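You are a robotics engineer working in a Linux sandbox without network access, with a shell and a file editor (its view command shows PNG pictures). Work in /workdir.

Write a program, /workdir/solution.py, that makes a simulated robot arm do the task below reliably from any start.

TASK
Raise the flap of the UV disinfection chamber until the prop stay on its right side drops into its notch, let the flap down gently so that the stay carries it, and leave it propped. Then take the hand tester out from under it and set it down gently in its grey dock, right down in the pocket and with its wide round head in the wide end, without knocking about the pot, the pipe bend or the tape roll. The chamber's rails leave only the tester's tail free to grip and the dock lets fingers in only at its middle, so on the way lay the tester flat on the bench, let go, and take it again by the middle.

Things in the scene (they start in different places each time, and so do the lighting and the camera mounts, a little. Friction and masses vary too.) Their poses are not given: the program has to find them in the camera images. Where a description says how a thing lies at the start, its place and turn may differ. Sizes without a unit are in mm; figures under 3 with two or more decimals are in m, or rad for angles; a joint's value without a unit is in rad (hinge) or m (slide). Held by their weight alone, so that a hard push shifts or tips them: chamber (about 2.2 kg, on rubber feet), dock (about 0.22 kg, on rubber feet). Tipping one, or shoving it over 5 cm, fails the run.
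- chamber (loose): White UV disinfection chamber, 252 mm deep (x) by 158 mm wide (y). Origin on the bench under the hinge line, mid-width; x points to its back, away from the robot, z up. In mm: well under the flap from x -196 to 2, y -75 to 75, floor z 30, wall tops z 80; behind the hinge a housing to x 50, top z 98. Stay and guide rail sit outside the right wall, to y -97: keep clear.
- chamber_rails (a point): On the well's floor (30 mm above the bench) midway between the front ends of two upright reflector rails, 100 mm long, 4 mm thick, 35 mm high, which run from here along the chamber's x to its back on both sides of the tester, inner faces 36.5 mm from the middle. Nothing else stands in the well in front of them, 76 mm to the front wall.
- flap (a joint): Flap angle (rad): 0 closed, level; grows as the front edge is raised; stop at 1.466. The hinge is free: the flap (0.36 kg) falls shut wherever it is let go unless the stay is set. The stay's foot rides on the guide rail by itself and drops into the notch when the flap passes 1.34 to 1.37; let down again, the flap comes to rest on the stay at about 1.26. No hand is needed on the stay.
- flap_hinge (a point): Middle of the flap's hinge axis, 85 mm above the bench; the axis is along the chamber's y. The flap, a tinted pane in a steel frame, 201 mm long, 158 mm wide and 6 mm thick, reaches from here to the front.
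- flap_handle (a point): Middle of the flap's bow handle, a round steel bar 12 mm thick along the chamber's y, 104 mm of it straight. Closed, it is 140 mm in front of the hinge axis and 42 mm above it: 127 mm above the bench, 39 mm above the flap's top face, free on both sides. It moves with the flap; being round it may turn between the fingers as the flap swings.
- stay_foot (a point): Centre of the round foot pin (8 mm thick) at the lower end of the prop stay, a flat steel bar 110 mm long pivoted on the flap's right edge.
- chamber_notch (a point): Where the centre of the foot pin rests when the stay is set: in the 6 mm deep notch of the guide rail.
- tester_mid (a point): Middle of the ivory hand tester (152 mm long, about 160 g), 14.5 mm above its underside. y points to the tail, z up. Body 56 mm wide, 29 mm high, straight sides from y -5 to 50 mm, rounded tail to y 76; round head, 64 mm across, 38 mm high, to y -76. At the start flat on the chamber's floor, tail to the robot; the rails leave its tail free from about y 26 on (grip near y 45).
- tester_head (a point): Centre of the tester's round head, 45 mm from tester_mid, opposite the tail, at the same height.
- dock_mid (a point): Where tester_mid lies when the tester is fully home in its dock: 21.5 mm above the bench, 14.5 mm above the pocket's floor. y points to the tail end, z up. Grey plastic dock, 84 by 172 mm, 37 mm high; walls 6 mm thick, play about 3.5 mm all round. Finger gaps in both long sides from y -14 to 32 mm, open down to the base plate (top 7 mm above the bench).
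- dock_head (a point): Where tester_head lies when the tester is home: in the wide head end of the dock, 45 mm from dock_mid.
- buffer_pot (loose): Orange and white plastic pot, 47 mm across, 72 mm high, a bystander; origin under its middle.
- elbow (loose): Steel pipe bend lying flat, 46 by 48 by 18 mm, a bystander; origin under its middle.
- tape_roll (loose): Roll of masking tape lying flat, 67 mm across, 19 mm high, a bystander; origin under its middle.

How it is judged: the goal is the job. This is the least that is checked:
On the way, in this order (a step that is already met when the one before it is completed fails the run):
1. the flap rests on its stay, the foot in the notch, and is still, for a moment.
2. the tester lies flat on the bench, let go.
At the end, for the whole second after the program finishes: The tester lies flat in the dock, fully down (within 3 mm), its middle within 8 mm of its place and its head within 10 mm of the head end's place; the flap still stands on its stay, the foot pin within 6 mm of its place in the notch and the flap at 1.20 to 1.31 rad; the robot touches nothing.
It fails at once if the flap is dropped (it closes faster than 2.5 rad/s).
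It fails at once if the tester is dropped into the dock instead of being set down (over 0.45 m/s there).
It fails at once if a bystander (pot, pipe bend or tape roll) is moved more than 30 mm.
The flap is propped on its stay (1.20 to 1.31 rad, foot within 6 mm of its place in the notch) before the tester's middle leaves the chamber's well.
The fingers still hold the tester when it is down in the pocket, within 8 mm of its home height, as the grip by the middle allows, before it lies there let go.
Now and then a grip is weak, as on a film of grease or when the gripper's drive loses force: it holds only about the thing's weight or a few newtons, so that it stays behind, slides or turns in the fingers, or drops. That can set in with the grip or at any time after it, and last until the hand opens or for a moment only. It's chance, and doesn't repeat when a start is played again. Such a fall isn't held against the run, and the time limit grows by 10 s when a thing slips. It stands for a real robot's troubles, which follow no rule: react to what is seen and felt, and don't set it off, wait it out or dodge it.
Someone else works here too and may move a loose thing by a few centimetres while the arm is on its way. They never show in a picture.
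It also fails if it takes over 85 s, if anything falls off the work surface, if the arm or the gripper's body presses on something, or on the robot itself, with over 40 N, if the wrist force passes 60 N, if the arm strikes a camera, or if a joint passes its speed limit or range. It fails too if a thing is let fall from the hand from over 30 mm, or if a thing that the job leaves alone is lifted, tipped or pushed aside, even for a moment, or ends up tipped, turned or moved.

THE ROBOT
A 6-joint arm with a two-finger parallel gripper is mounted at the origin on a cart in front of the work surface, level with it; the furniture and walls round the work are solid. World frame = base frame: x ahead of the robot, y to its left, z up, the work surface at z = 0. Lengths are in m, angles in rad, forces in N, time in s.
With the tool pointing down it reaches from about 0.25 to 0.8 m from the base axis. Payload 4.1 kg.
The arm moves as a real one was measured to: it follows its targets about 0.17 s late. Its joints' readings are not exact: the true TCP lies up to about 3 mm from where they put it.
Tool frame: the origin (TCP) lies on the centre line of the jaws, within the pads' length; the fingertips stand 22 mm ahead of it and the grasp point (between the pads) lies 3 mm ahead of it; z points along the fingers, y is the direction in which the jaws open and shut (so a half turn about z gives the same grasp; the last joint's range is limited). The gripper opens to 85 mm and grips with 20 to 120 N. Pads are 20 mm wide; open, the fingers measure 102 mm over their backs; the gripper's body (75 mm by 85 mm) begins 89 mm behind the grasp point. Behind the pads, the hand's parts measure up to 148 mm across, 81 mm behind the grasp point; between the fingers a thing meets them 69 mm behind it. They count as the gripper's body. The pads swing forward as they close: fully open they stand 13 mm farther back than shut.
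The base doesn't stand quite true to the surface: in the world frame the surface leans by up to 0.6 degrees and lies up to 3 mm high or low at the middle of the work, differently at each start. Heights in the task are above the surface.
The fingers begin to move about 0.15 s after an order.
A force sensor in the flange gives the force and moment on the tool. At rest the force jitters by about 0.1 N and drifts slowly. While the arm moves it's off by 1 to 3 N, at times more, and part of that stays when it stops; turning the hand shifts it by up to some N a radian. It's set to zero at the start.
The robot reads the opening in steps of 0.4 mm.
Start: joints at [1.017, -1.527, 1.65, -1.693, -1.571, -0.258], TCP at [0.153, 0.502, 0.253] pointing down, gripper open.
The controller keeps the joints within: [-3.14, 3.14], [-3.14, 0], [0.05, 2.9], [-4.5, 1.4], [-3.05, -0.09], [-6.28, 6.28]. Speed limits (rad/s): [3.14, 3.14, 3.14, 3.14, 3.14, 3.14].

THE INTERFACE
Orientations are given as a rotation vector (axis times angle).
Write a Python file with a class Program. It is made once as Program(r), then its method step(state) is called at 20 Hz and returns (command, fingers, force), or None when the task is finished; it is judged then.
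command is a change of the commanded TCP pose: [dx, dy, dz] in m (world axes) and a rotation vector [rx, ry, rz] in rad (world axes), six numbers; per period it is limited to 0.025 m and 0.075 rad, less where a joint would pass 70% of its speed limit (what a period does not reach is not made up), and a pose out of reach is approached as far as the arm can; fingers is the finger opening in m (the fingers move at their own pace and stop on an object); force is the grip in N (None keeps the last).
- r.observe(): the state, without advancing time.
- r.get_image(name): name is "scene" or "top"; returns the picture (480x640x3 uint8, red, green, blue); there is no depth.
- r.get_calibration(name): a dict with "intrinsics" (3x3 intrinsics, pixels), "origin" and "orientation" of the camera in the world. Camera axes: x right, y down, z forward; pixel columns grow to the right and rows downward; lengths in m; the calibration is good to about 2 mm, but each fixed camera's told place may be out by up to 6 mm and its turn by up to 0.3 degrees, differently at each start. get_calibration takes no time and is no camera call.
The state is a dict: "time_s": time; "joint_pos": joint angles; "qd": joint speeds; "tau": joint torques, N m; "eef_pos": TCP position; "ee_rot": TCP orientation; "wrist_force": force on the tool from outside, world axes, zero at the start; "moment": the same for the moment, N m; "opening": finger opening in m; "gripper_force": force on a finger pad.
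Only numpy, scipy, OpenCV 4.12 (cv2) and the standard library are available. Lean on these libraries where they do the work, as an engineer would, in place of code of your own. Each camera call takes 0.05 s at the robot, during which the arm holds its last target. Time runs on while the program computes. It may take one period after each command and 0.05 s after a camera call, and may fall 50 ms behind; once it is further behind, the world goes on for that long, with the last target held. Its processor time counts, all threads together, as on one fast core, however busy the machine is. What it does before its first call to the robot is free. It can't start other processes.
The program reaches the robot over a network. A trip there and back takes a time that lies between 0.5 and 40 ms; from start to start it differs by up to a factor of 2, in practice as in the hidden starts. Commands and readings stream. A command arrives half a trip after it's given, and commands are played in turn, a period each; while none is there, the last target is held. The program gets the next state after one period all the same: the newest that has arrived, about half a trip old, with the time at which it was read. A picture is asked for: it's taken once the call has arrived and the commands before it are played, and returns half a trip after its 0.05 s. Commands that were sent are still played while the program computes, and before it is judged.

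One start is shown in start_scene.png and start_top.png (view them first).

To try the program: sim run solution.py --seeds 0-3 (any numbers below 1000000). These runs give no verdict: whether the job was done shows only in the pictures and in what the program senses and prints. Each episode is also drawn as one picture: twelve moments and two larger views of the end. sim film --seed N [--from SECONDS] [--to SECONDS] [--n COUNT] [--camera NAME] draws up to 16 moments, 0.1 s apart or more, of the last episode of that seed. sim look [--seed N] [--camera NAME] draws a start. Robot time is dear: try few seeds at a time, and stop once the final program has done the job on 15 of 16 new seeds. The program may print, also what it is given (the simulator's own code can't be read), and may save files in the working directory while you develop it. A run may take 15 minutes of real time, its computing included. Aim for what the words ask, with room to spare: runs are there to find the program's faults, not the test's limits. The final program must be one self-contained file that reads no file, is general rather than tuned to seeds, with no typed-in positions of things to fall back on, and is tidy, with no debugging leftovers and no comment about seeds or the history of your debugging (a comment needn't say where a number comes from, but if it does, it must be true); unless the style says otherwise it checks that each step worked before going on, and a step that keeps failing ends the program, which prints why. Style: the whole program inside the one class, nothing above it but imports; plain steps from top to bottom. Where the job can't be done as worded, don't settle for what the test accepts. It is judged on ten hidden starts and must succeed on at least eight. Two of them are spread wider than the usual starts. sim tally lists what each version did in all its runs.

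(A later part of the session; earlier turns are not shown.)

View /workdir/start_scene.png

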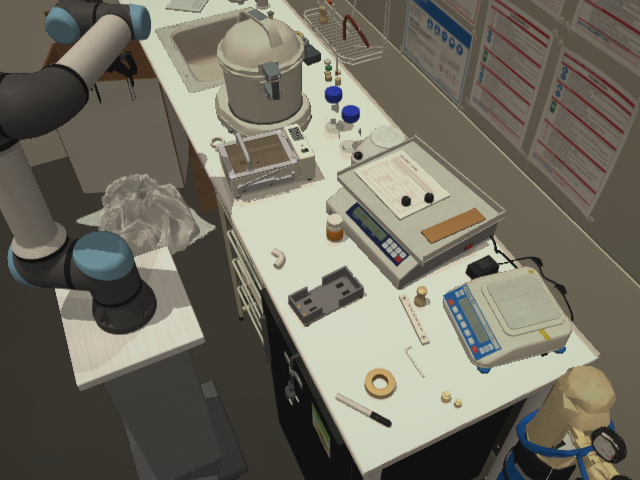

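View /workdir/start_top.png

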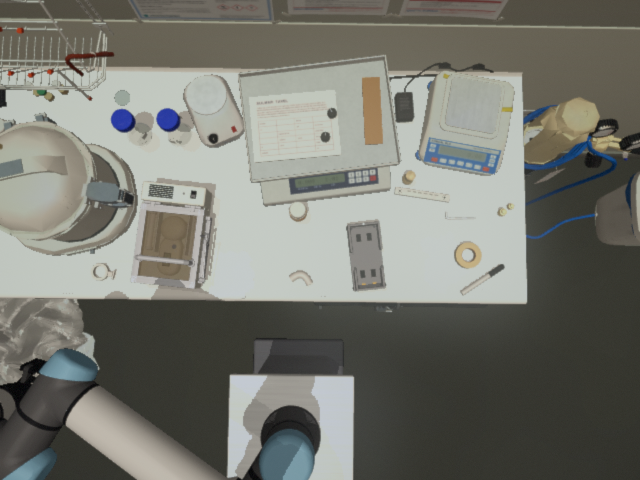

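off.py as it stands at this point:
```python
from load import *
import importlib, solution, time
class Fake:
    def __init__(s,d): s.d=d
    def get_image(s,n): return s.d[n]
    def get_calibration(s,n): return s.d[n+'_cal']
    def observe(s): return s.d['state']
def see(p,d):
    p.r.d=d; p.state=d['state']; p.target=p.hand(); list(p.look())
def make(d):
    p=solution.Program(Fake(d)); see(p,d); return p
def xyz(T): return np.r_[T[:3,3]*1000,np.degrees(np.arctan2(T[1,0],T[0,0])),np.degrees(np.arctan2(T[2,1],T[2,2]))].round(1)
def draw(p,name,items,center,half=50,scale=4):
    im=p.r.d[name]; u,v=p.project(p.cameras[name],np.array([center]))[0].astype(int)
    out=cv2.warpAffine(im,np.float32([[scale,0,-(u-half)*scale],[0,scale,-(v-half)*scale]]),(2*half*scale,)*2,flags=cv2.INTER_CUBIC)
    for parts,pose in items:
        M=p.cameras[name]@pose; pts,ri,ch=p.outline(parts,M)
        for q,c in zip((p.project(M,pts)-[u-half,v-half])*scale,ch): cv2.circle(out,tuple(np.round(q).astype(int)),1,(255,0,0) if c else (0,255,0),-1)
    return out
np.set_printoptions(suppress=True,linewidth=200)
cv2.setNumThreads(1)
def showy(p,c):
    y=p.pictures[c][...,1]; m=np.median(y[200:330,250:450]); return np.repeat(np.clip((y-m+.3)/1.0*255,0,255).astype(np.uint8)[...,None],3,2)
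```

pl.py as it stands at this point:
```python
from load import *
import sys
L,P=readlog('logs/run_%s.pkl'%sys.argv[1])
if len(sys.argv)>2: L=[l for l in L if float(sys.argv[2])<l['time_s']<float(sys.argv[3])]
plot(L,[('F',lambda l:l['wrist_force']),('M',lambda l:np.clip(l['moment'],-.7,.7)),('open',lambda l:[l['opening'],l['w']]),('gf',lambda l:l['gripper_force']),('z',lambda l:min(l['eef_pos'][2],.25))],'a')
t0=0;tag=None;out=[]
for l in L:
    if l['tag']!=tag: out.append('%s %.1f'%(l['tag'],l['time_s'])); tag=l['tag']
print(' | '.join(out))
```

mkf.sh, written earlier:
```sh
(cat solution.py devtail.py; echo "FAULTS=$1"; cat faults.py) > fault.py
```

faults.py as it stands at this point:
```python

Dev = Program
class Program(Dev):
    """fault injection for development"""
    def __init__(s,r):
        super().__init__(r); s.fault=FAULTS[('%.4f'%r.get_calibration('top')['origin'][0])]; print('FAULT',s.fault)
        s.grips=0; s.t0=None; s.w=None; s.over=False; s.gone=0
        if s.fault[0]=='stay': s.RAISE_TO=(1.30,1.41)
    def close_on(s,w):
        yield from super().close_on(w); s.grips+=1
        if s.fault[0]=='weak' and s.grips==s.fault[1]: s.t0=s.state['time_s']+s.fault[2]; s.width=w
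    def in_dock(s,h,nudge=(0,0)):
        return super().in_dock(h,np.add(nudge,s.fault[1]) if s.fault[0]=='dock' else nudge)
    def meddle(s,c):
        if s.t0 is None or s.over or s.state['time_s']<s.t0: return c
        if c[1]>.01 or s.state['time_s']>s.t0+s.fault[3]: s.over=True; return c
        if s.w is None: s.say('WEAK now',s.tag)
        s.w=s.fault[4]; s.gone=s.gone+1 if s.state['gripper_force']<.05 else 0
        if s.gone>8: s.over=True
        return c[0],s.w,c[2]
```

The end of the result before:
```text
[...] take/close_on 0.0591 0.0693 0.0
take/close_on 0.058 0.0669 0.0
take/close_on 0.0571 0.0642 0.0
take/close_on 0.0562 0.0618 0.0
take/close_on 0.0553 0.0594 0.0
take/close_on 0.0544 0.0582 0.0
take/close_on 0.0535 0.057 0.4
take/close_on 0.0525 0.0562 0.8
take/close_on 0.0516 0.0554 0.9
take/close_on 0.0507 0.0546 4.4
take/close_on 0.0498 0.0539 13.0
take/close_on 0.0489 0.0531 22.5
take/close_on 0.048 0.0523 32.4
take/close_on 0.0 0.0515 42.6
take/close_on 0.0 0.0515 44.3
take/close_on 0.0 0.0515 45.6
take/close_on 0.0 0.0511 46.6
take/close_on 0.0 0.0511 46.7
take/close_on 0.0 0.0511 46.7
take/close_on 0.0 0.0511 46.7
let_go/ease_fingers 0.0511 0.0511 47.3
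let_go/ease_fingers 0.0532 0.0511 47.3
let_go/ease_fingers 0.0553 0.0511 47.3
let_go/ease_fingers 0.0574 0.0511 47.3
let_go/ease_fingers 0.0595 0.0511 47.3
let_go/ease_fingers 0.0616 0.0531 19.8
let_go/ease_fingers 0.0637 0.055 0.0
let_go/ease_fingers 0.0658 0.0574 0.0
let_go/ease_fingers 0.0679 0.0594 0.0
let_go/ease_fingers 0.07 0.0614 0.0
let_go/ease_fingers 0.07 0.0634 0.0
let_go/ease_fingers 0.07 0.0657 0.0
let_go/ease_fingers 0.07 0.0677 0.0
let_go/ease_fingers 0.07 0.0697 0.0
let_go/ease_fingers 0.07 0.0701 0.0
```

```bash
cd /workdir; sed -i "s/if s.w is None: s.say('WEAK now',s.tag)/if s.w is None: s.say('WEAK now',s.tag); s.w=s.state['opening']+s.fault[4]/; s/s.w=s.fault\[4\]; //" faults.py
sh mkf.sh "{'0.3936':('weak',2,0,99,.0037),'0.3937':('weak',2,3.0,99,.0037),'0.3794':('weak',2,4.6,99,.0037),'0.3980':('weak',3,1.5,99,.0037),'0.3710':('dock',(.006,0)),'0.3707':('dock',(0,-.006)),'0.3688':('stay',),'0.4075':('weak',1,.8,99,.002)}"; sim run fault.py --seeds 6,7,8,10-14 | grep -v -e key -e "vs spot"
```

```text
seed 6: ran (84.46 s, 6.7 s of it while the program computed)
  peaks (forces smoothed over 0.04 s; joint_speed as a share of its limit): {'wrist_N': 24.55, 'joint_speed': 0.42}
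  printed:
    FAULT ('weak', 2, 0, 99, 0.0037)
    17.2 survey ch [581.7, 244.3, 0.0, 1.6] flap 1.268 dock [446.9, -282.7, 0.0, 114.3] T [485.0, 241.3, 30.0, 92.4, 0.0] err [-0.6 -2.  -0.2]
    24.3 WEAK now lift_out
    move_tester_to_bench: the tester did not come up level
    31.5 survey ch [581.7, 244.3, 0.0, 1.6] flap 1.268 dock [447.0, -282.7, 0.0, 114.3] T [484.2, 240.7, 30.0, 93.1, 0.0] err [-0.9 -1.8 -4.8]
    move_tester_to_bench: the tester did not come up level
    43.8 survey ch [581.7, 244.2, 0.0, 1.6] flap 1.268 dock [447.0, -282.6, 0.0, 114.3] T [483.7, 241.9, 30.0, 95.2, 0.0] err [-0.6 -1.9 -4.8]
    56.6 GRIP 0.0 [45.  25.5]
    64.4 survey ch [581.7, 244.3, 0.0, 1.6] flap 1.268 dock [447.0, -282.7, 0.0, 114.3] T [468.4, -122.6, 0.0, 90.2, 0.0] err [-1.  -2.  -3.7]
    72.3 GRIP 0.0 [ 7.  36.4]
    82.7 survey ch [581.7, 244.2, 0.0, 1.6] flap 1.268 dock [446.3, -283.0, 0.0, 114.4] T [444.5, -285.9, 7.0, 116.9, 0.0] err [-0.8 -2.2 -3.7]
    82.7 in dock [-1.9, 2.9, 7.0, 2.6, 0.0] top only vs earlier dock [-2.3, 3.9, 7.0, 2.4, 0.0]
    Done: the flap is propped and the tester is in its dock.
seed 7: ran (73.85 s, 5.28 s of it while the program computed)
  peaks (forces smoothed over 0.04 s; joint_speed as a share of its limit): {'wrist_N': 57.53, 'joint_speed': 0.47}
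  printed:
    FAULT ('weak', 2, 3.0, 99, 0.0037)
    17.5 survey ch [622.0, 242.8, 0.0, 1.0] flap 1.254 dock [473.7, -214.8, 0.0, 115.9] T [523.4, 242.2, 30.0, 93.8, 0.0] err [-0.6 -2.  -1.1]
    27.8 WEAK now lift_out
    move_tester_to_bench: the tester did not come up level
    34.4 survey ch [622.0, 242.8, 0.0, 0.9] flap 1.255 dock [473.7, -214.9, 0.0, 115.9] T [525.0, 242.9, 30.0, 94.1, 0.0] err [-0.6 -1.9 -5.5]
    46.3 GRIP 0.0 [45. 24.]
    53.6 survey ch [622.0, 243.0, 0.0, 0.9] flap 1.254 dock [473.8, -214.9, 0.0, 115.9] T [442.8, 55.7, 0.0, 115.5, 0.0] err [-0.6 -2.1 -2.7]
    61.7 GRIP 0.0 [ 7. 28.]
    72.1 survey ch [622.0, 242.9, 0.0, 1.0] flap 1.255 dock [473.4, -215.2, 0.0, 116.1] T [474.2, -216.2, 7.0, 116.4, 0.0] err [-0.7 -2.1 -2.7]
    72.1 in dock [-1.2, -0.3, 7.0, 0.3, 0.0] top only vs earlier dock [-1.9, 0.5, 7.0, 0.0, 0.0]
    Done: the flap is propped and the tester is in its dock.
seed 8: ran (52.35 s, 3.57 s of it while the program computed)
  peaks (forces smoothed over 0.04 s; joint_speed as a share of its limit): {'wrist_N': 26.41, 'joint_speed': 0.44}; upsets: ['dock was moved 16 mm at 39.6 s']
  printed:
    FAULT ('weak', 2, 4.6, 99, 0.0037)
    17.3 survey ch [609.0, 236.4, 0.0, -0.8] flap 1.265 dock [488.9, -181.5, 0.0, 74.6] T [513.8, 235.7, 30.0, 91.1, 0.0] err [ 0.8 -2.5 -0. ]
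    29.5 WEAK now lay_down/carry
    move_tester_to_bench: the tester slipped out of the fingers
    33.0 survey ch [609.0, 236.5, 0.0, -0.8] flap 1.265 dock [488.9, -181.5, 0.0, 74.6] T [440.0, 88.0, 0.0, 118.6, 0.0] err [ 0.8 -2.4 -1.1]
    41.0 DOCK [488.9, -181.5, 0.0, 74.6, 0.0] [498.0, -168.4, 0.0, 74.2, 0.0]
    41.0 GRIP 0.0 [ 7.  25.8]
    50.6 survey ch [609.0, 236.5, 0.0, -0.8] flap 1.265 dock [497.2, -168.8, 0.0, 74.7] T [497.7, -168.0, 7.0, 74.2, 0.0] err [ 0.7 -2.5 -1.1]
    50.6 in dock [0.9, -0.3, 7.0, -0.5, 0.0] top only vs earlier dock [-0.0, 0.7, 7.0, -0.3, 0.0]
    Done: the flap is propped and the tester is in its dock.
seed 10: stopped at 85.00 s: out of time (85.0 s, 7.18 s of it while the program computed)
  peaks (forces smoothed over 0.04 s; joint_speed as a share of its limit): {'wrist_N': 33.65, 'joint_speed': 0.42}
  printed:
    FAULT ('weak', 3, 1.5, 99, 0.0037)
    17.5 survey ch [601.8, 259.3, 0.0, -3.9] flap 1.270 dock [490.7, -148.2, 0.0, 78.7] T [501.7, 263.2, 30.0, 88.2, 0.0] err [ 0.9 -0.  -0.1]
    30.4 GRIP 0.0 [45. 24.]
    37.4 survey ch [601.8, 259.3, 0.0, -3.8] flap 1.270 dock [490.7, -148.2, 0.0, 78.7] T [450.3, 70.8, 0.0, 88.1, 0.0] err [ 0.9 -0.3 -3.5]
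    44.0 WEAK now carry
    45.0 wide held [448.0, -138.9, 112.2, 78.7, 83.2] 0.21
    45.0 GRIP 0.0 [ 7. 24.]
    move_tester_to_dock: the tester slipped out of the fingers
    54.6 survey ch [601.8, 259.3, 0.0, -3.9] flap 1.270 dock [490.6, -148.1, 0.0, 78.8] T [467.6, -27.7, 6.7, 88.4, 0.3] err [ 0.9 -0.2 -3.5]
    move_tester_to_dock: the tester has been moved
    60.6 survey ch [601.9, 259.4, 0.0, -3.9] flap 1.270 dock [490.6, -148.1, 0.0, 78.9] T [467.6, -28.0, 7.2, 88.0, -0.5] err [ 0.9 -0.3 -3.5]
    69.0 wide held [489.7, -147.4, 91.5, 78.9, 0.5] 0.57
    69.0 GRIP 0.0 [ 7.  24.4]
    73.5 RIM [[-8.67, 4.64, 20.51], [1.29, 2.62, -0.03]] [0. 0.] z 0.0145
    74.8 wide held [490.3, -147.9, 91.6, 78.9, 0.6] 0.59
    74.8 GRIP 0.0 [ 7.  24.2]
    79.3 RIM [[-2.52, 1.65, 8.7], [0.41, 0.91, 0.0]] [ 0. -0.] z 0.0148
    80.6 GRIP 0.0 [ 7.  24.2]
    84.8 RIM [[-2.63, 1.77, 8.78], [0.36, 0.84, -0.01]] [0.003 0.   ] z 0.0148
seed 11: ran (60.58 s, 3.64 s of it while the program computed)
  peaks (forces smoothed over 0.04 s; joint_speed as a share of its limit): {'wrist_N': 23.52, 'joint_speed': 0.44}
  printed:
    FAULT ('dock', (0.006, 0))
    17.2 survey ch [610.8, 250.0, 0.0, -5.6] flap 1.265 dock [457.5, -298.5, 0.0, 124.2] T [511.0, 258.6, 30.0, 86.3, 0.0] err [-6.3 -1.7  0.1]
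    31.9 GRIP 0.0 [45.  26.3]
    39.5 survey ch [610.9, 250.2, 0.0, -5.5] flap 1.265 dock [457.5, -298.5, 0.0, 124.2] T [488.1, -84.2, 0.0, 90.0, 0.0] err [-6.3 -1.7  2.1]
    47.6 GRIP 0.0 [ 7.  32.3]
    58.8 DOCK [457.5, -298.5, 0.0, 124.2, 0.0] [455.6, -297.6, 0.0, 124.2, 0.0]
    58.8 survey ch [611.0, 250.2, 0.0, -5.6] flap 1.266 dock [455.6, -297.6, 0.0, 124.2] T [454.2, -294.7, 7.0, 124.5, 0.0] err [-6.2 -1.8  2.1]
    58.8 in dock [3.2, -0.5, 7.0, 0.3, 0.0] top only vs earlier dock [4.5, 0.4, 7.0, 0.4, 0.0]
    Done: the flap is propped and the tester is in its dock.
seed 12: stopped at 73.97 s: the force at the wrist passed 60 N (73.97 s, 3.75 s of it while the program computed)
  peaks (forces smoothed over 0.04 s; joint_speed as a share of its limit): {'wrist_N': 62.33, 'joint_speed': 0.43}
  printed:
    FAULT ('dock', (0, -0.006))
    17.3 survey ch [583.2, 292.4, 0.0, -0.3] flap 1.256 dock [480.4, -94.7, 0.0, 93.1] T [484.1, 289.5, 30.0, 89.9, 0.0] err [ 0.6  2.8 -0.6]
    30.7 GRIP 0.0 [45. 24.]
    37.4 survey ch [583.3, 292.3, 0.0, -0.3] flap 1.256 dock [480.5, -94.7, 0.0, 93.1] T [446.2, 109.2, 0.0, 89.7, 0.0] err [ 0.9  2.3 -0.3]
    45.0 GRIP 0.0 [ 7. 27.]
    48.9 RIM [[-5.03, -2.21, 12.55], [-0.83, 1.14, -0.33]] [0. 0.] z 0.0194
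    50.1 GRIP -0.17 [ 4.9 26.9]
    52.2 GRIP -0.18 [ 4.7 24. ]
    move_tester_to_dock: the tester would not go in as it was held
    57.5 survey ch [583.3, 292.3, 0.0, -0.3] flap 1.256 dock [480.4, -94.7, 0.0, 93.1] T [446.8, 110.7, 0.0, 92.3, 0.0] err [ 0.9  2.3 -0.3]
    65.0 GRIP 0.0 [ 7.  27.2]
    68.7 RIM [[-6.3, 0.26, 5.99], [0.25, 1.46, 0.09]] [-0.003  0.003] z 0.0214
    70.0 GRIP -0.2 [ 4.  28.6]
    72.1 GRIP -0.2 [ 3.6 25.1]
seed 13: ran (57.18 s, 3.59 s of it while the program computed)
  peaks (forces smoothed over 0.04 s; joint_speed as a share of its limit): {'wrist_N': 24.85, 'joint_speed': 0.43}; upsets: ['dock was moved 32 mm at 43.3 s']
  printed:
    FAULT ('weak', 1, 0.8, 99, 0.002)
    7.8 WEAK now swing
    16.9 survey ch [583.1, 303.7, 0.0, -2.2] flap 1.265 dock [486.9, -185.3, 0.0, 111.7] T [479.8, 309.8, 30.0, 87.4, 0.0] err [ 2.6  2.  -0.5]
    30.1 GRIP 0.0 [45. 24.]
    37.1 survey ch [583.0, 303.4, 0.0, -2.1] flap 1.264 dock [486.9, -185.3, 0.0, 111.7] T [454.3, 110.6, 0.0, 89.3, 0.0] err [ 2.9  1.8 -2. ]
    45.3 DOCK [486.9, -185.3, 0.0, 111.7, 0.0] [469.6, -212.1, 0.0, 111.8, 0.0]
    45.3 GRIP 0.0 [ 7.  32.7]
    55.4 survey ch [583.0, 303.4, 0.0, -2.1] flap 1.264 dock [469.2, -212.5, 0.0, 111.8] T [466.8, -214.1, 7.0, 114.6, 0.0] err [ 2.8  1.8 -2. ]
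    55.4 in dock [-0.5, 2.8, 7.0, 2.7, 0.0] top only vs earlier dock [-0.8, 3.9, 7.0, 2.5, 0.0]
    Done: the flap is propped and the tester is in its dock.
seed 14: ran (62.1 s, 3.91 s of it while the program computed)
  peaks (forces smoothed over 0.04 s; joint_speed as a share of its limit): {'wrist_N': 23.47, 'joint_speed': 0.43}
  printed:
    FAULT ('stay',)
    12.7 CHAMBER [595.5, 241.3, 0.0, 6.3, 0.0] [597.7, 242.6, 0.0, 5.6, 0.0] 1.208
    18.0 CHAMBER [597.7, 242.6, 0.0, 5.6, 0.0] [593.7, 242.2, 0.0, 5.6, 0.0] 1.261
    21.5 survey ch [594.0, 242.1, 0.0, 5.6] flap 1.263 dock [502.2, -209.8, 0.0, 60.5] T [496.5, 231.1, 30.0, 97.4, 0.0] err [-2.6  5.3 -0.1]
    35.1 GRIP 0.0 [45.  26.7]
    42.5 survey ch [594.0, 242.2, 0.0, 5.7] flap 1.264 dock [502.2, -209.8, 0.0, 60.5] T [493.0, 43.5, 0.0, 115.8, 0.0] err [-2.7  5.1 -0.1]
    50.6 GRIP 0.0 [ 7.  27.7]
    60.3 survey ch [594.0, 242.2, 0.0, 5.7] flap 1.264 dock [501.5, -209.6, 0.0, 60.7] T [502.3, -210.2, 7.0, 61.1, 0.0] err [-2.7  5.1 -0.1]
    60.3 in dock [-0.1, -0.9, 7.0, 0.4, 0.0] top only vs earlier dock [-0.6, -0.3, 7.0, 0.4, 0.0]
    Done: the flap is propped and the tester is in its dock.
seed 6 drawn, picture: /workdir/pics/film_35_6.png
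seed 7 drawn, picture: /workdir/pics/film_35_7.png
seed 8 drawn, picture: /workdir/pics/film_35_8.png
seed 10 drawn, picture: /workdir/pics/film_35_10.png
seed 11 drawn, picture: /workdir/pics/film_35_11.png
seed 12 drawn, picture: /workdir/pics/film_35_12.png
seed 13 drawn, picture: /workdir/pics/film_35_13.png
seed 14 drawn, picture: /workdir/pics/film_35_14.png
8 run
```

```bash
cd /workdir; cat > t18.py <<'E'
from off import *
ims=[]
for key in('0.3936','0.4075'):
    L,P=readlog('logs/run_%s.pkl'%key); p=make(P[0]); p.find_chamber_and_dock()
    see(p,P[-4]); p.spot=p.frame(*P[-5]['state']['eef_pos'][:2]+[.045,0],rz=1.57); p.survey(); T=p.tester
    print('bench',xyz(T),[xyz(p.fit(p.tester_parts,T,'x y rz',(v,))[0]) for v in p.BOTH])
    see(p,P[-3]); print('hover err',p.error*1000,xyz(p.fit(p.tester_parts,T,'x y rz',('scene',))[0]))
    g=[l for l in L if l['tag']=='take/close_on'][-1]; print('grip',g['eef_pos']*1000,Rot.from_rotvec(g['ee_rot']).as_euler('xyz',degrees=True),g['opening'])
    see(p,P[-2]); p.follow_dock(('scene',),.0025); print('dock hover err',p.error*1000,xyz(p.dock))
    g=[l for l in L if 'let_go' in l['tag']][-1]; print('rel',g['eef_pos']*1000,Rot.from_rotvec(g['ee_rot']).as_euler('xyz',degrees=True))
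    S=[l for l in L if 'lower_into' in l['tag']]; print([(round(l['eef_pos'][2]*1000),(l['moment']-S[0]['moment']).round(2).tolist()) for l in S[20::8]])
    ims.append(draw(p,'scene',[(p.tester_parts,p.dock@p.frame(z=.092)),(p.dock_parts,p.dock)],p.dock[:3,3]+[0,0,.05],50,6))
    see(p,P[-1]); p.seated=True; p.survey(); print('end',xyz(p.tester),xyz(p.dock))
    ims+=[draw(p,c,[(p.tester_parts,p.tester)],p.dock[:3,3],50,6) for c in p.BOTH]
save('b',grid(ims,3))
L,P=readlog('logs/run_0.3936.pkl')
for l in L:
    if 'weigh' in l['tag'] and 20<l['time_s']<60: print(l['tag'],round(l['time_s'],2),l['wrist_force'].round(1),l['moment'].round(3),round(l['gripper_force'],1))
E
python3 t18.py; python3 pl.py 0.3937 24 35 >/dev/null; sim film --seed 10 --from 43.8 --to 45.4 --n 16
```

View /workdir/pics/b.png

View /workdir/pics/a.png

```text
bench [ 468.4 -122.6    0.    90.1    0. ] [array([ 468.1, -122.4,    0. ,   90.2,    0. ]), array([ 468.7, -122.9,    0. ,   90.3,    0. ])]
hover err [-0.62458231 -2.51600487  0.        ] [ 469.3 -122.8    0.    90.     0. ]
picture: /workdir/pics/part_0_10.png
Traceback (most recent call last):
  File "/workdir/t18.py", line 8, in <module>
    g=[l for l in L if l['tag']=='take/close_on'][-1]; print('grip',g['eef_pos']*1000,Rot.from_rotvec(g['ee_rot']).as_euler('xyz',degrees=True),g['opening'])
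      ~~~~~~~~~~~~~~~~~~~~~~~~~~~~~~~~~~~~~~~~~~~^^^^
IndexError: list index out of range
```

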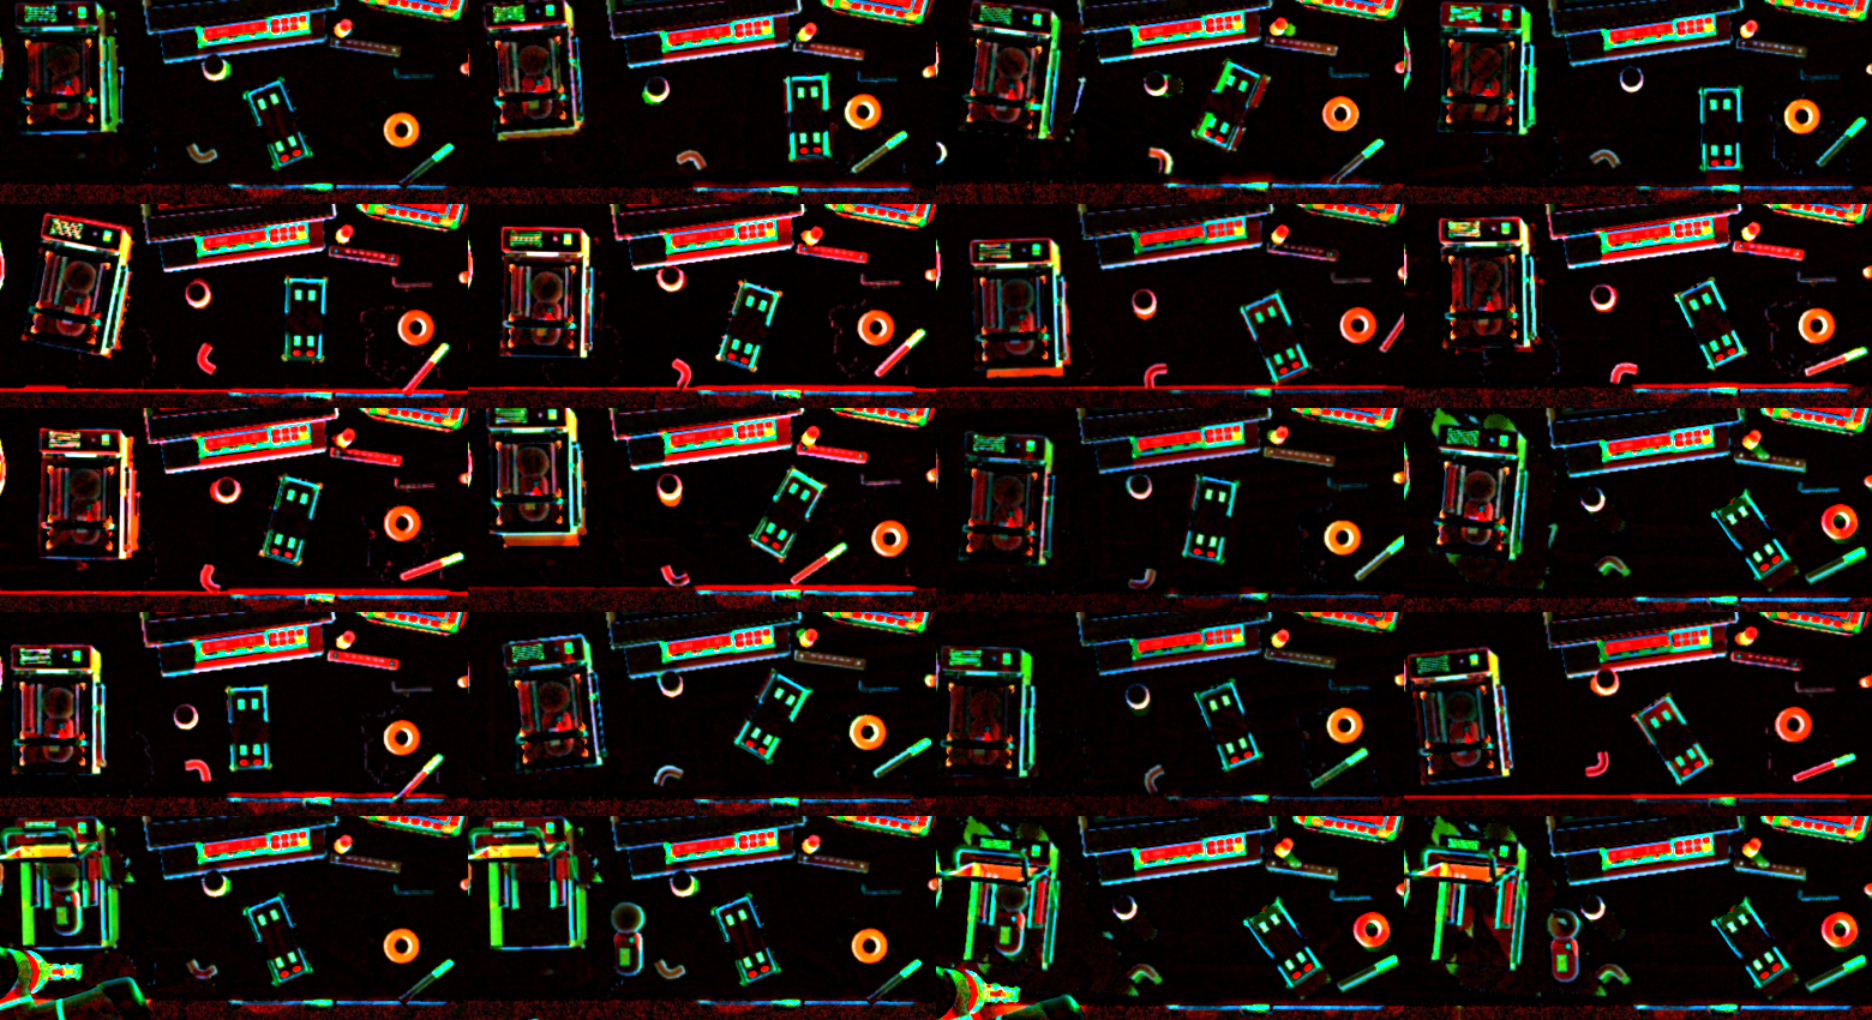

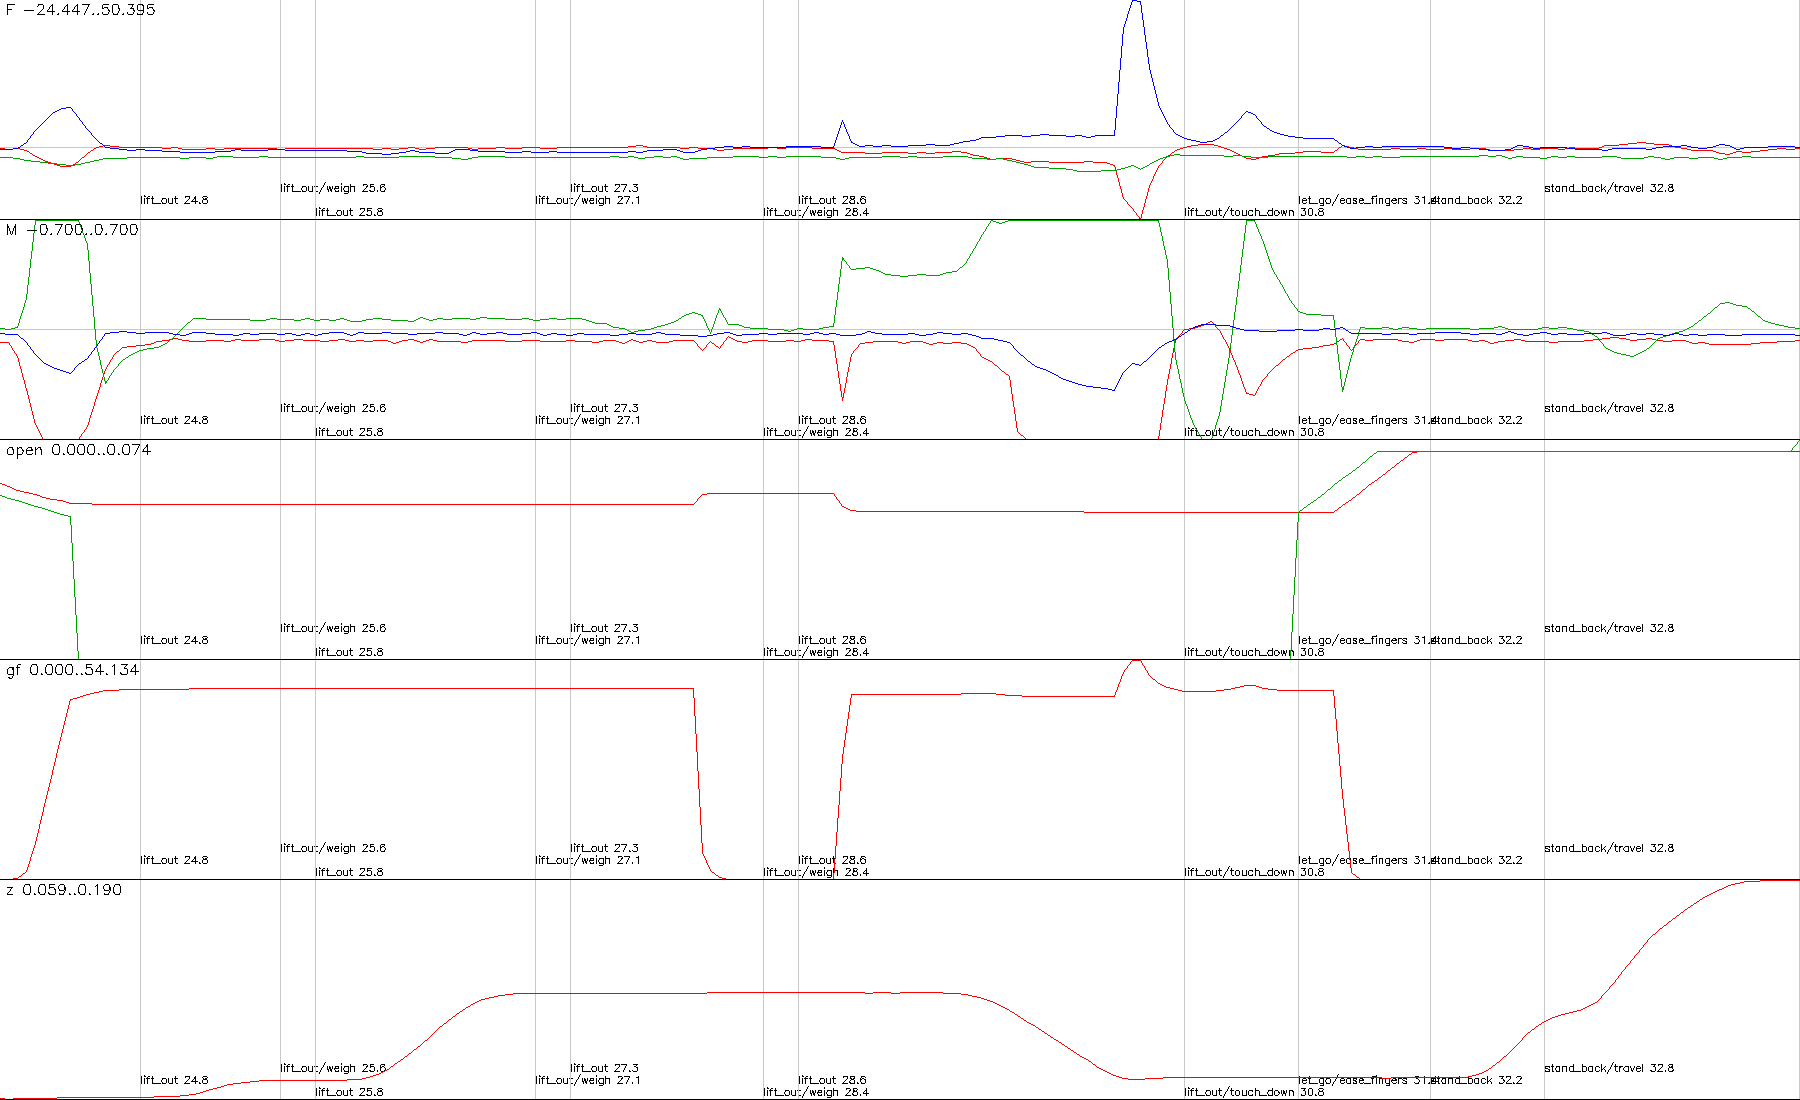

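```bash
cd /workdir; sed -i "s/l\['tag'\]=='take\/close_on'/'close_on' in l['tag']/" t18.py; python3 t18.py
```

View /workdir/pics/b.png

View /workdir/pics/part_0_10.png

```text
bench [ 468.4 -122.6    0.    90.1    0. ] [array([ 468.1, -122.4,    0. ,   90.2,    0. ]), array([ 468.7, -122.9,    0. ,   90.3,    0. ])]
hover err [-0.62458231 -2.51600487  0.        ] [ 469.3 -122.8    0.    90.     0. ]
grip [ 461.49045079 -119.72280522   28.90810125] [-179.98776946    0.01405971    0.17807627] 0.051084
dock hover err [-0.42129631 -2.19237363  0.        ] [ 447.  -282.7    0.   114.3    0. ]
rel [ 440.78271164 -283.42210007   42.66322335] [-179.9937172     0.00444455   24.34818567]
[(84, [-0.02, 0.01, 0.0]), (82, [-0.01, 0.0, 0.0]), (77, [-0.01, 0.01, -0.01]), (73, [0.01, 0.01, 0.01]), (68, [-0.01, 0.01, 0.0]), (63, [-0.0, 0.0, -0.01]), (58, [0.0, 0.01, -0.01]), (54, [-0.0, 0.02, 0.0]), (51, [-0.0, -0.01, 0.0]), (49, [0.0, 0.0, 0.02]), (47, [-0.01, -0.0, 0.0]), (45, [-0.0, 0.01, 0.0]), (44, [0.04, 0.38, 0.03]), (43, [0.17, 0.32, 0.03])]
end [ 444.5 -285.9    7.   117.     0. ] [ 446.4 -283.     0.   114.4    0. ]
bench [454.3 110.6   0.   89.2   0. ] [array([454. , 110.1,   0. ,  89.6,   0. ]), array([455.1, 111.1,   0. ,  89.4,   0. ])]
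hover err [2.66394939 1.08015376 0.        ] [454.8 111.    0.   89.6   0. ]
grip [444.04780156 109.63364519  27.24054404] [-179.9991504     0.00869932   -0.71848905] 0.051084
dock hover err [1.54303729 1.42122449 0.        ] [ 469.6 -212.1    0.   111.8    0. ]
rel [ 461.58165391 -216.21796844   39.53690533] [179.99299485  -0.00191117  21.7863764 ]
[(93, [-0.0, 0.0, -0.01]), (78, [-0.0, -0.01, -0.01]), (76, [-0.0, -0.01, 0.01]), (71, [0.0, -0.0, -0.01]), (67, [-0.01, 0.0, 0.01]), (62, [0.0, 0.01, 0.0]), (57, [0.0, 0.01, 0.01]), (52, [0.0, 0.01, -0.0]), (48, [-0.01, -0.0, -0.01]), (45, [0.0, 0.0, -0.0]), (44, [0.01, -0.0, -0.01]), (42, [-0.0, 0.01, 0.0]), (40, [0.02, 0.55, -0.01]), (40, [0.11, 0.32, 0.0])]
end [ 466.8 -214.     7.   114.5    0. ] [ 469.2 -212.5    0.   111.9    0. ]
close_on/weigh 22.79 [ 2.6 -4.4 -0.5] [-0.112 -0.1    0.169] 0.0
close_on/weigh 22.84 [ 2.8 -4.3 -0.3] [-0.112 -0.094  0.169] 0.0
close_on/weigh 22.89 [ 2.7 -4.5 -0.5] [-0.12  -0.086  0.169] 0.0
close_on/weigh 22.94 [ 2.6 -4.4 -0.4] [-0.115 -0.099  0.177] 0.0
lift_out/weigh 25.04 [ 3.  -4.9 -1.1] [-0.175 -0.14   0.161] 0.9
lift_out/weigh 25.09 [ 3.2 -4.8 -1. ] [-0.173 -0.143  0.162] 0.9
lift_out/weigh 25.14 [ 2.8 -4.9 -1. ] [-0.167 -0.12   0.17 ] 0.9
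lift_out/weigh 25.19 [ 3.1 -4.9 -0.9] [-0.174 -0.128  0.165] 0.9
close_on/weigh 35.9 [ 2.8 -4.5  0.5] [-0.158 -0.077  0.171] 0.0
close_on/weigh 35.95 [ 2.8 -4.7  0.3] [-0.14  -0.084  0.174] 0.0
close_on/weigh 36.0 [ 2.6 -4.6  0.3] [-0.137 -0.088  0.176] 0.0
close_on/weigh 36.05 [ 3.  -4.6  0.4] [-0.144 -0.079  0.178] 0.0
lift_out/weigh 38.15 [ 3.5 -4.9 -1.5] [-0.166 -0.195  0.167] 35.3
lift_out/weigh 38.2 [ 3.5 -4.8 -1.5] [-0.165 -0.211  0.169] 35.3
lift_out/weigh 38.25 [ 3.3 -4.7 -1.6] [-0.144 -0.209  0.179] 35.3
lift_out/weigh 38.3 [ 3.4 -4.8 -1.6] [-0.16  -0.206  0.174] 35.3
close_on/weigh 48.28 [ 2.5 -4.4  0.4] [-0.129 -0.074  0.165] 0.0
close_on/weigh 48.33 [ 2.7 -4.   0.5] [-0.132 -0.078  0.16 ] 0.0
close_on/weigh 48.38 [ 2.6 -4.   0.5] [-0.135 -0.078  0.163] 0.0
close_on/weigh 48.43 [ 2.9 -4.2  0.5] [-0.139 -0.075  0.153] 0.0
lift_out/weigh 50.63 [ 3.  -4.3 -2.3] [-0.113 -0.002  0.18 ] 47.2
lift_out/weigh 50.68 [ 3.2 -4.5 -2.3] [-0.115  0.     0.177] 47.2
lift_out/weigh 50.73 [ 3.2 -4.4 -2.4] [-0.119  0.007  0.173] 47.2
lift_out/weigh 50.78 [ 3.3 -4.2 -2.4] [-0.119 -0.001  0.183] 47.2
lift_out/weigh 52.18 [ 2.7 -4.3 -2.3] [-0.123  0.006  0.166] 47.2
lift_out/weigh 52.23 [ 2.9 -4.3 -2.2] [-0.106  0.006  0.175] 47.2
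lift_out/weigh 52.28 [ 3.1 -4.3 -2.4] [-0.116  0.003  0.158] 47.2
lift_out/weigh 52.33 [ 2.7 -4.5 -2.4] [-0.113  0.009  0.172] 47.2
lift_out/weigh 53.48 [ 3.1 -4.2 -1.6] [-0.141  0.019  0.178] 47.2
lift_out/weigh 53.53 [ 3.2 -4.5 -1.4] [-0.144  0.013  0.184] 47.2
lift_out/weigh 53.58 [ 3.3 -4.3 -1.4] [-0.15   0.011  0.19 ] 47.2
lift_out/weigh 53.63 [ 3.3 -4.2 -1.3] [-0.142  0.008  0.183] 47.2
```

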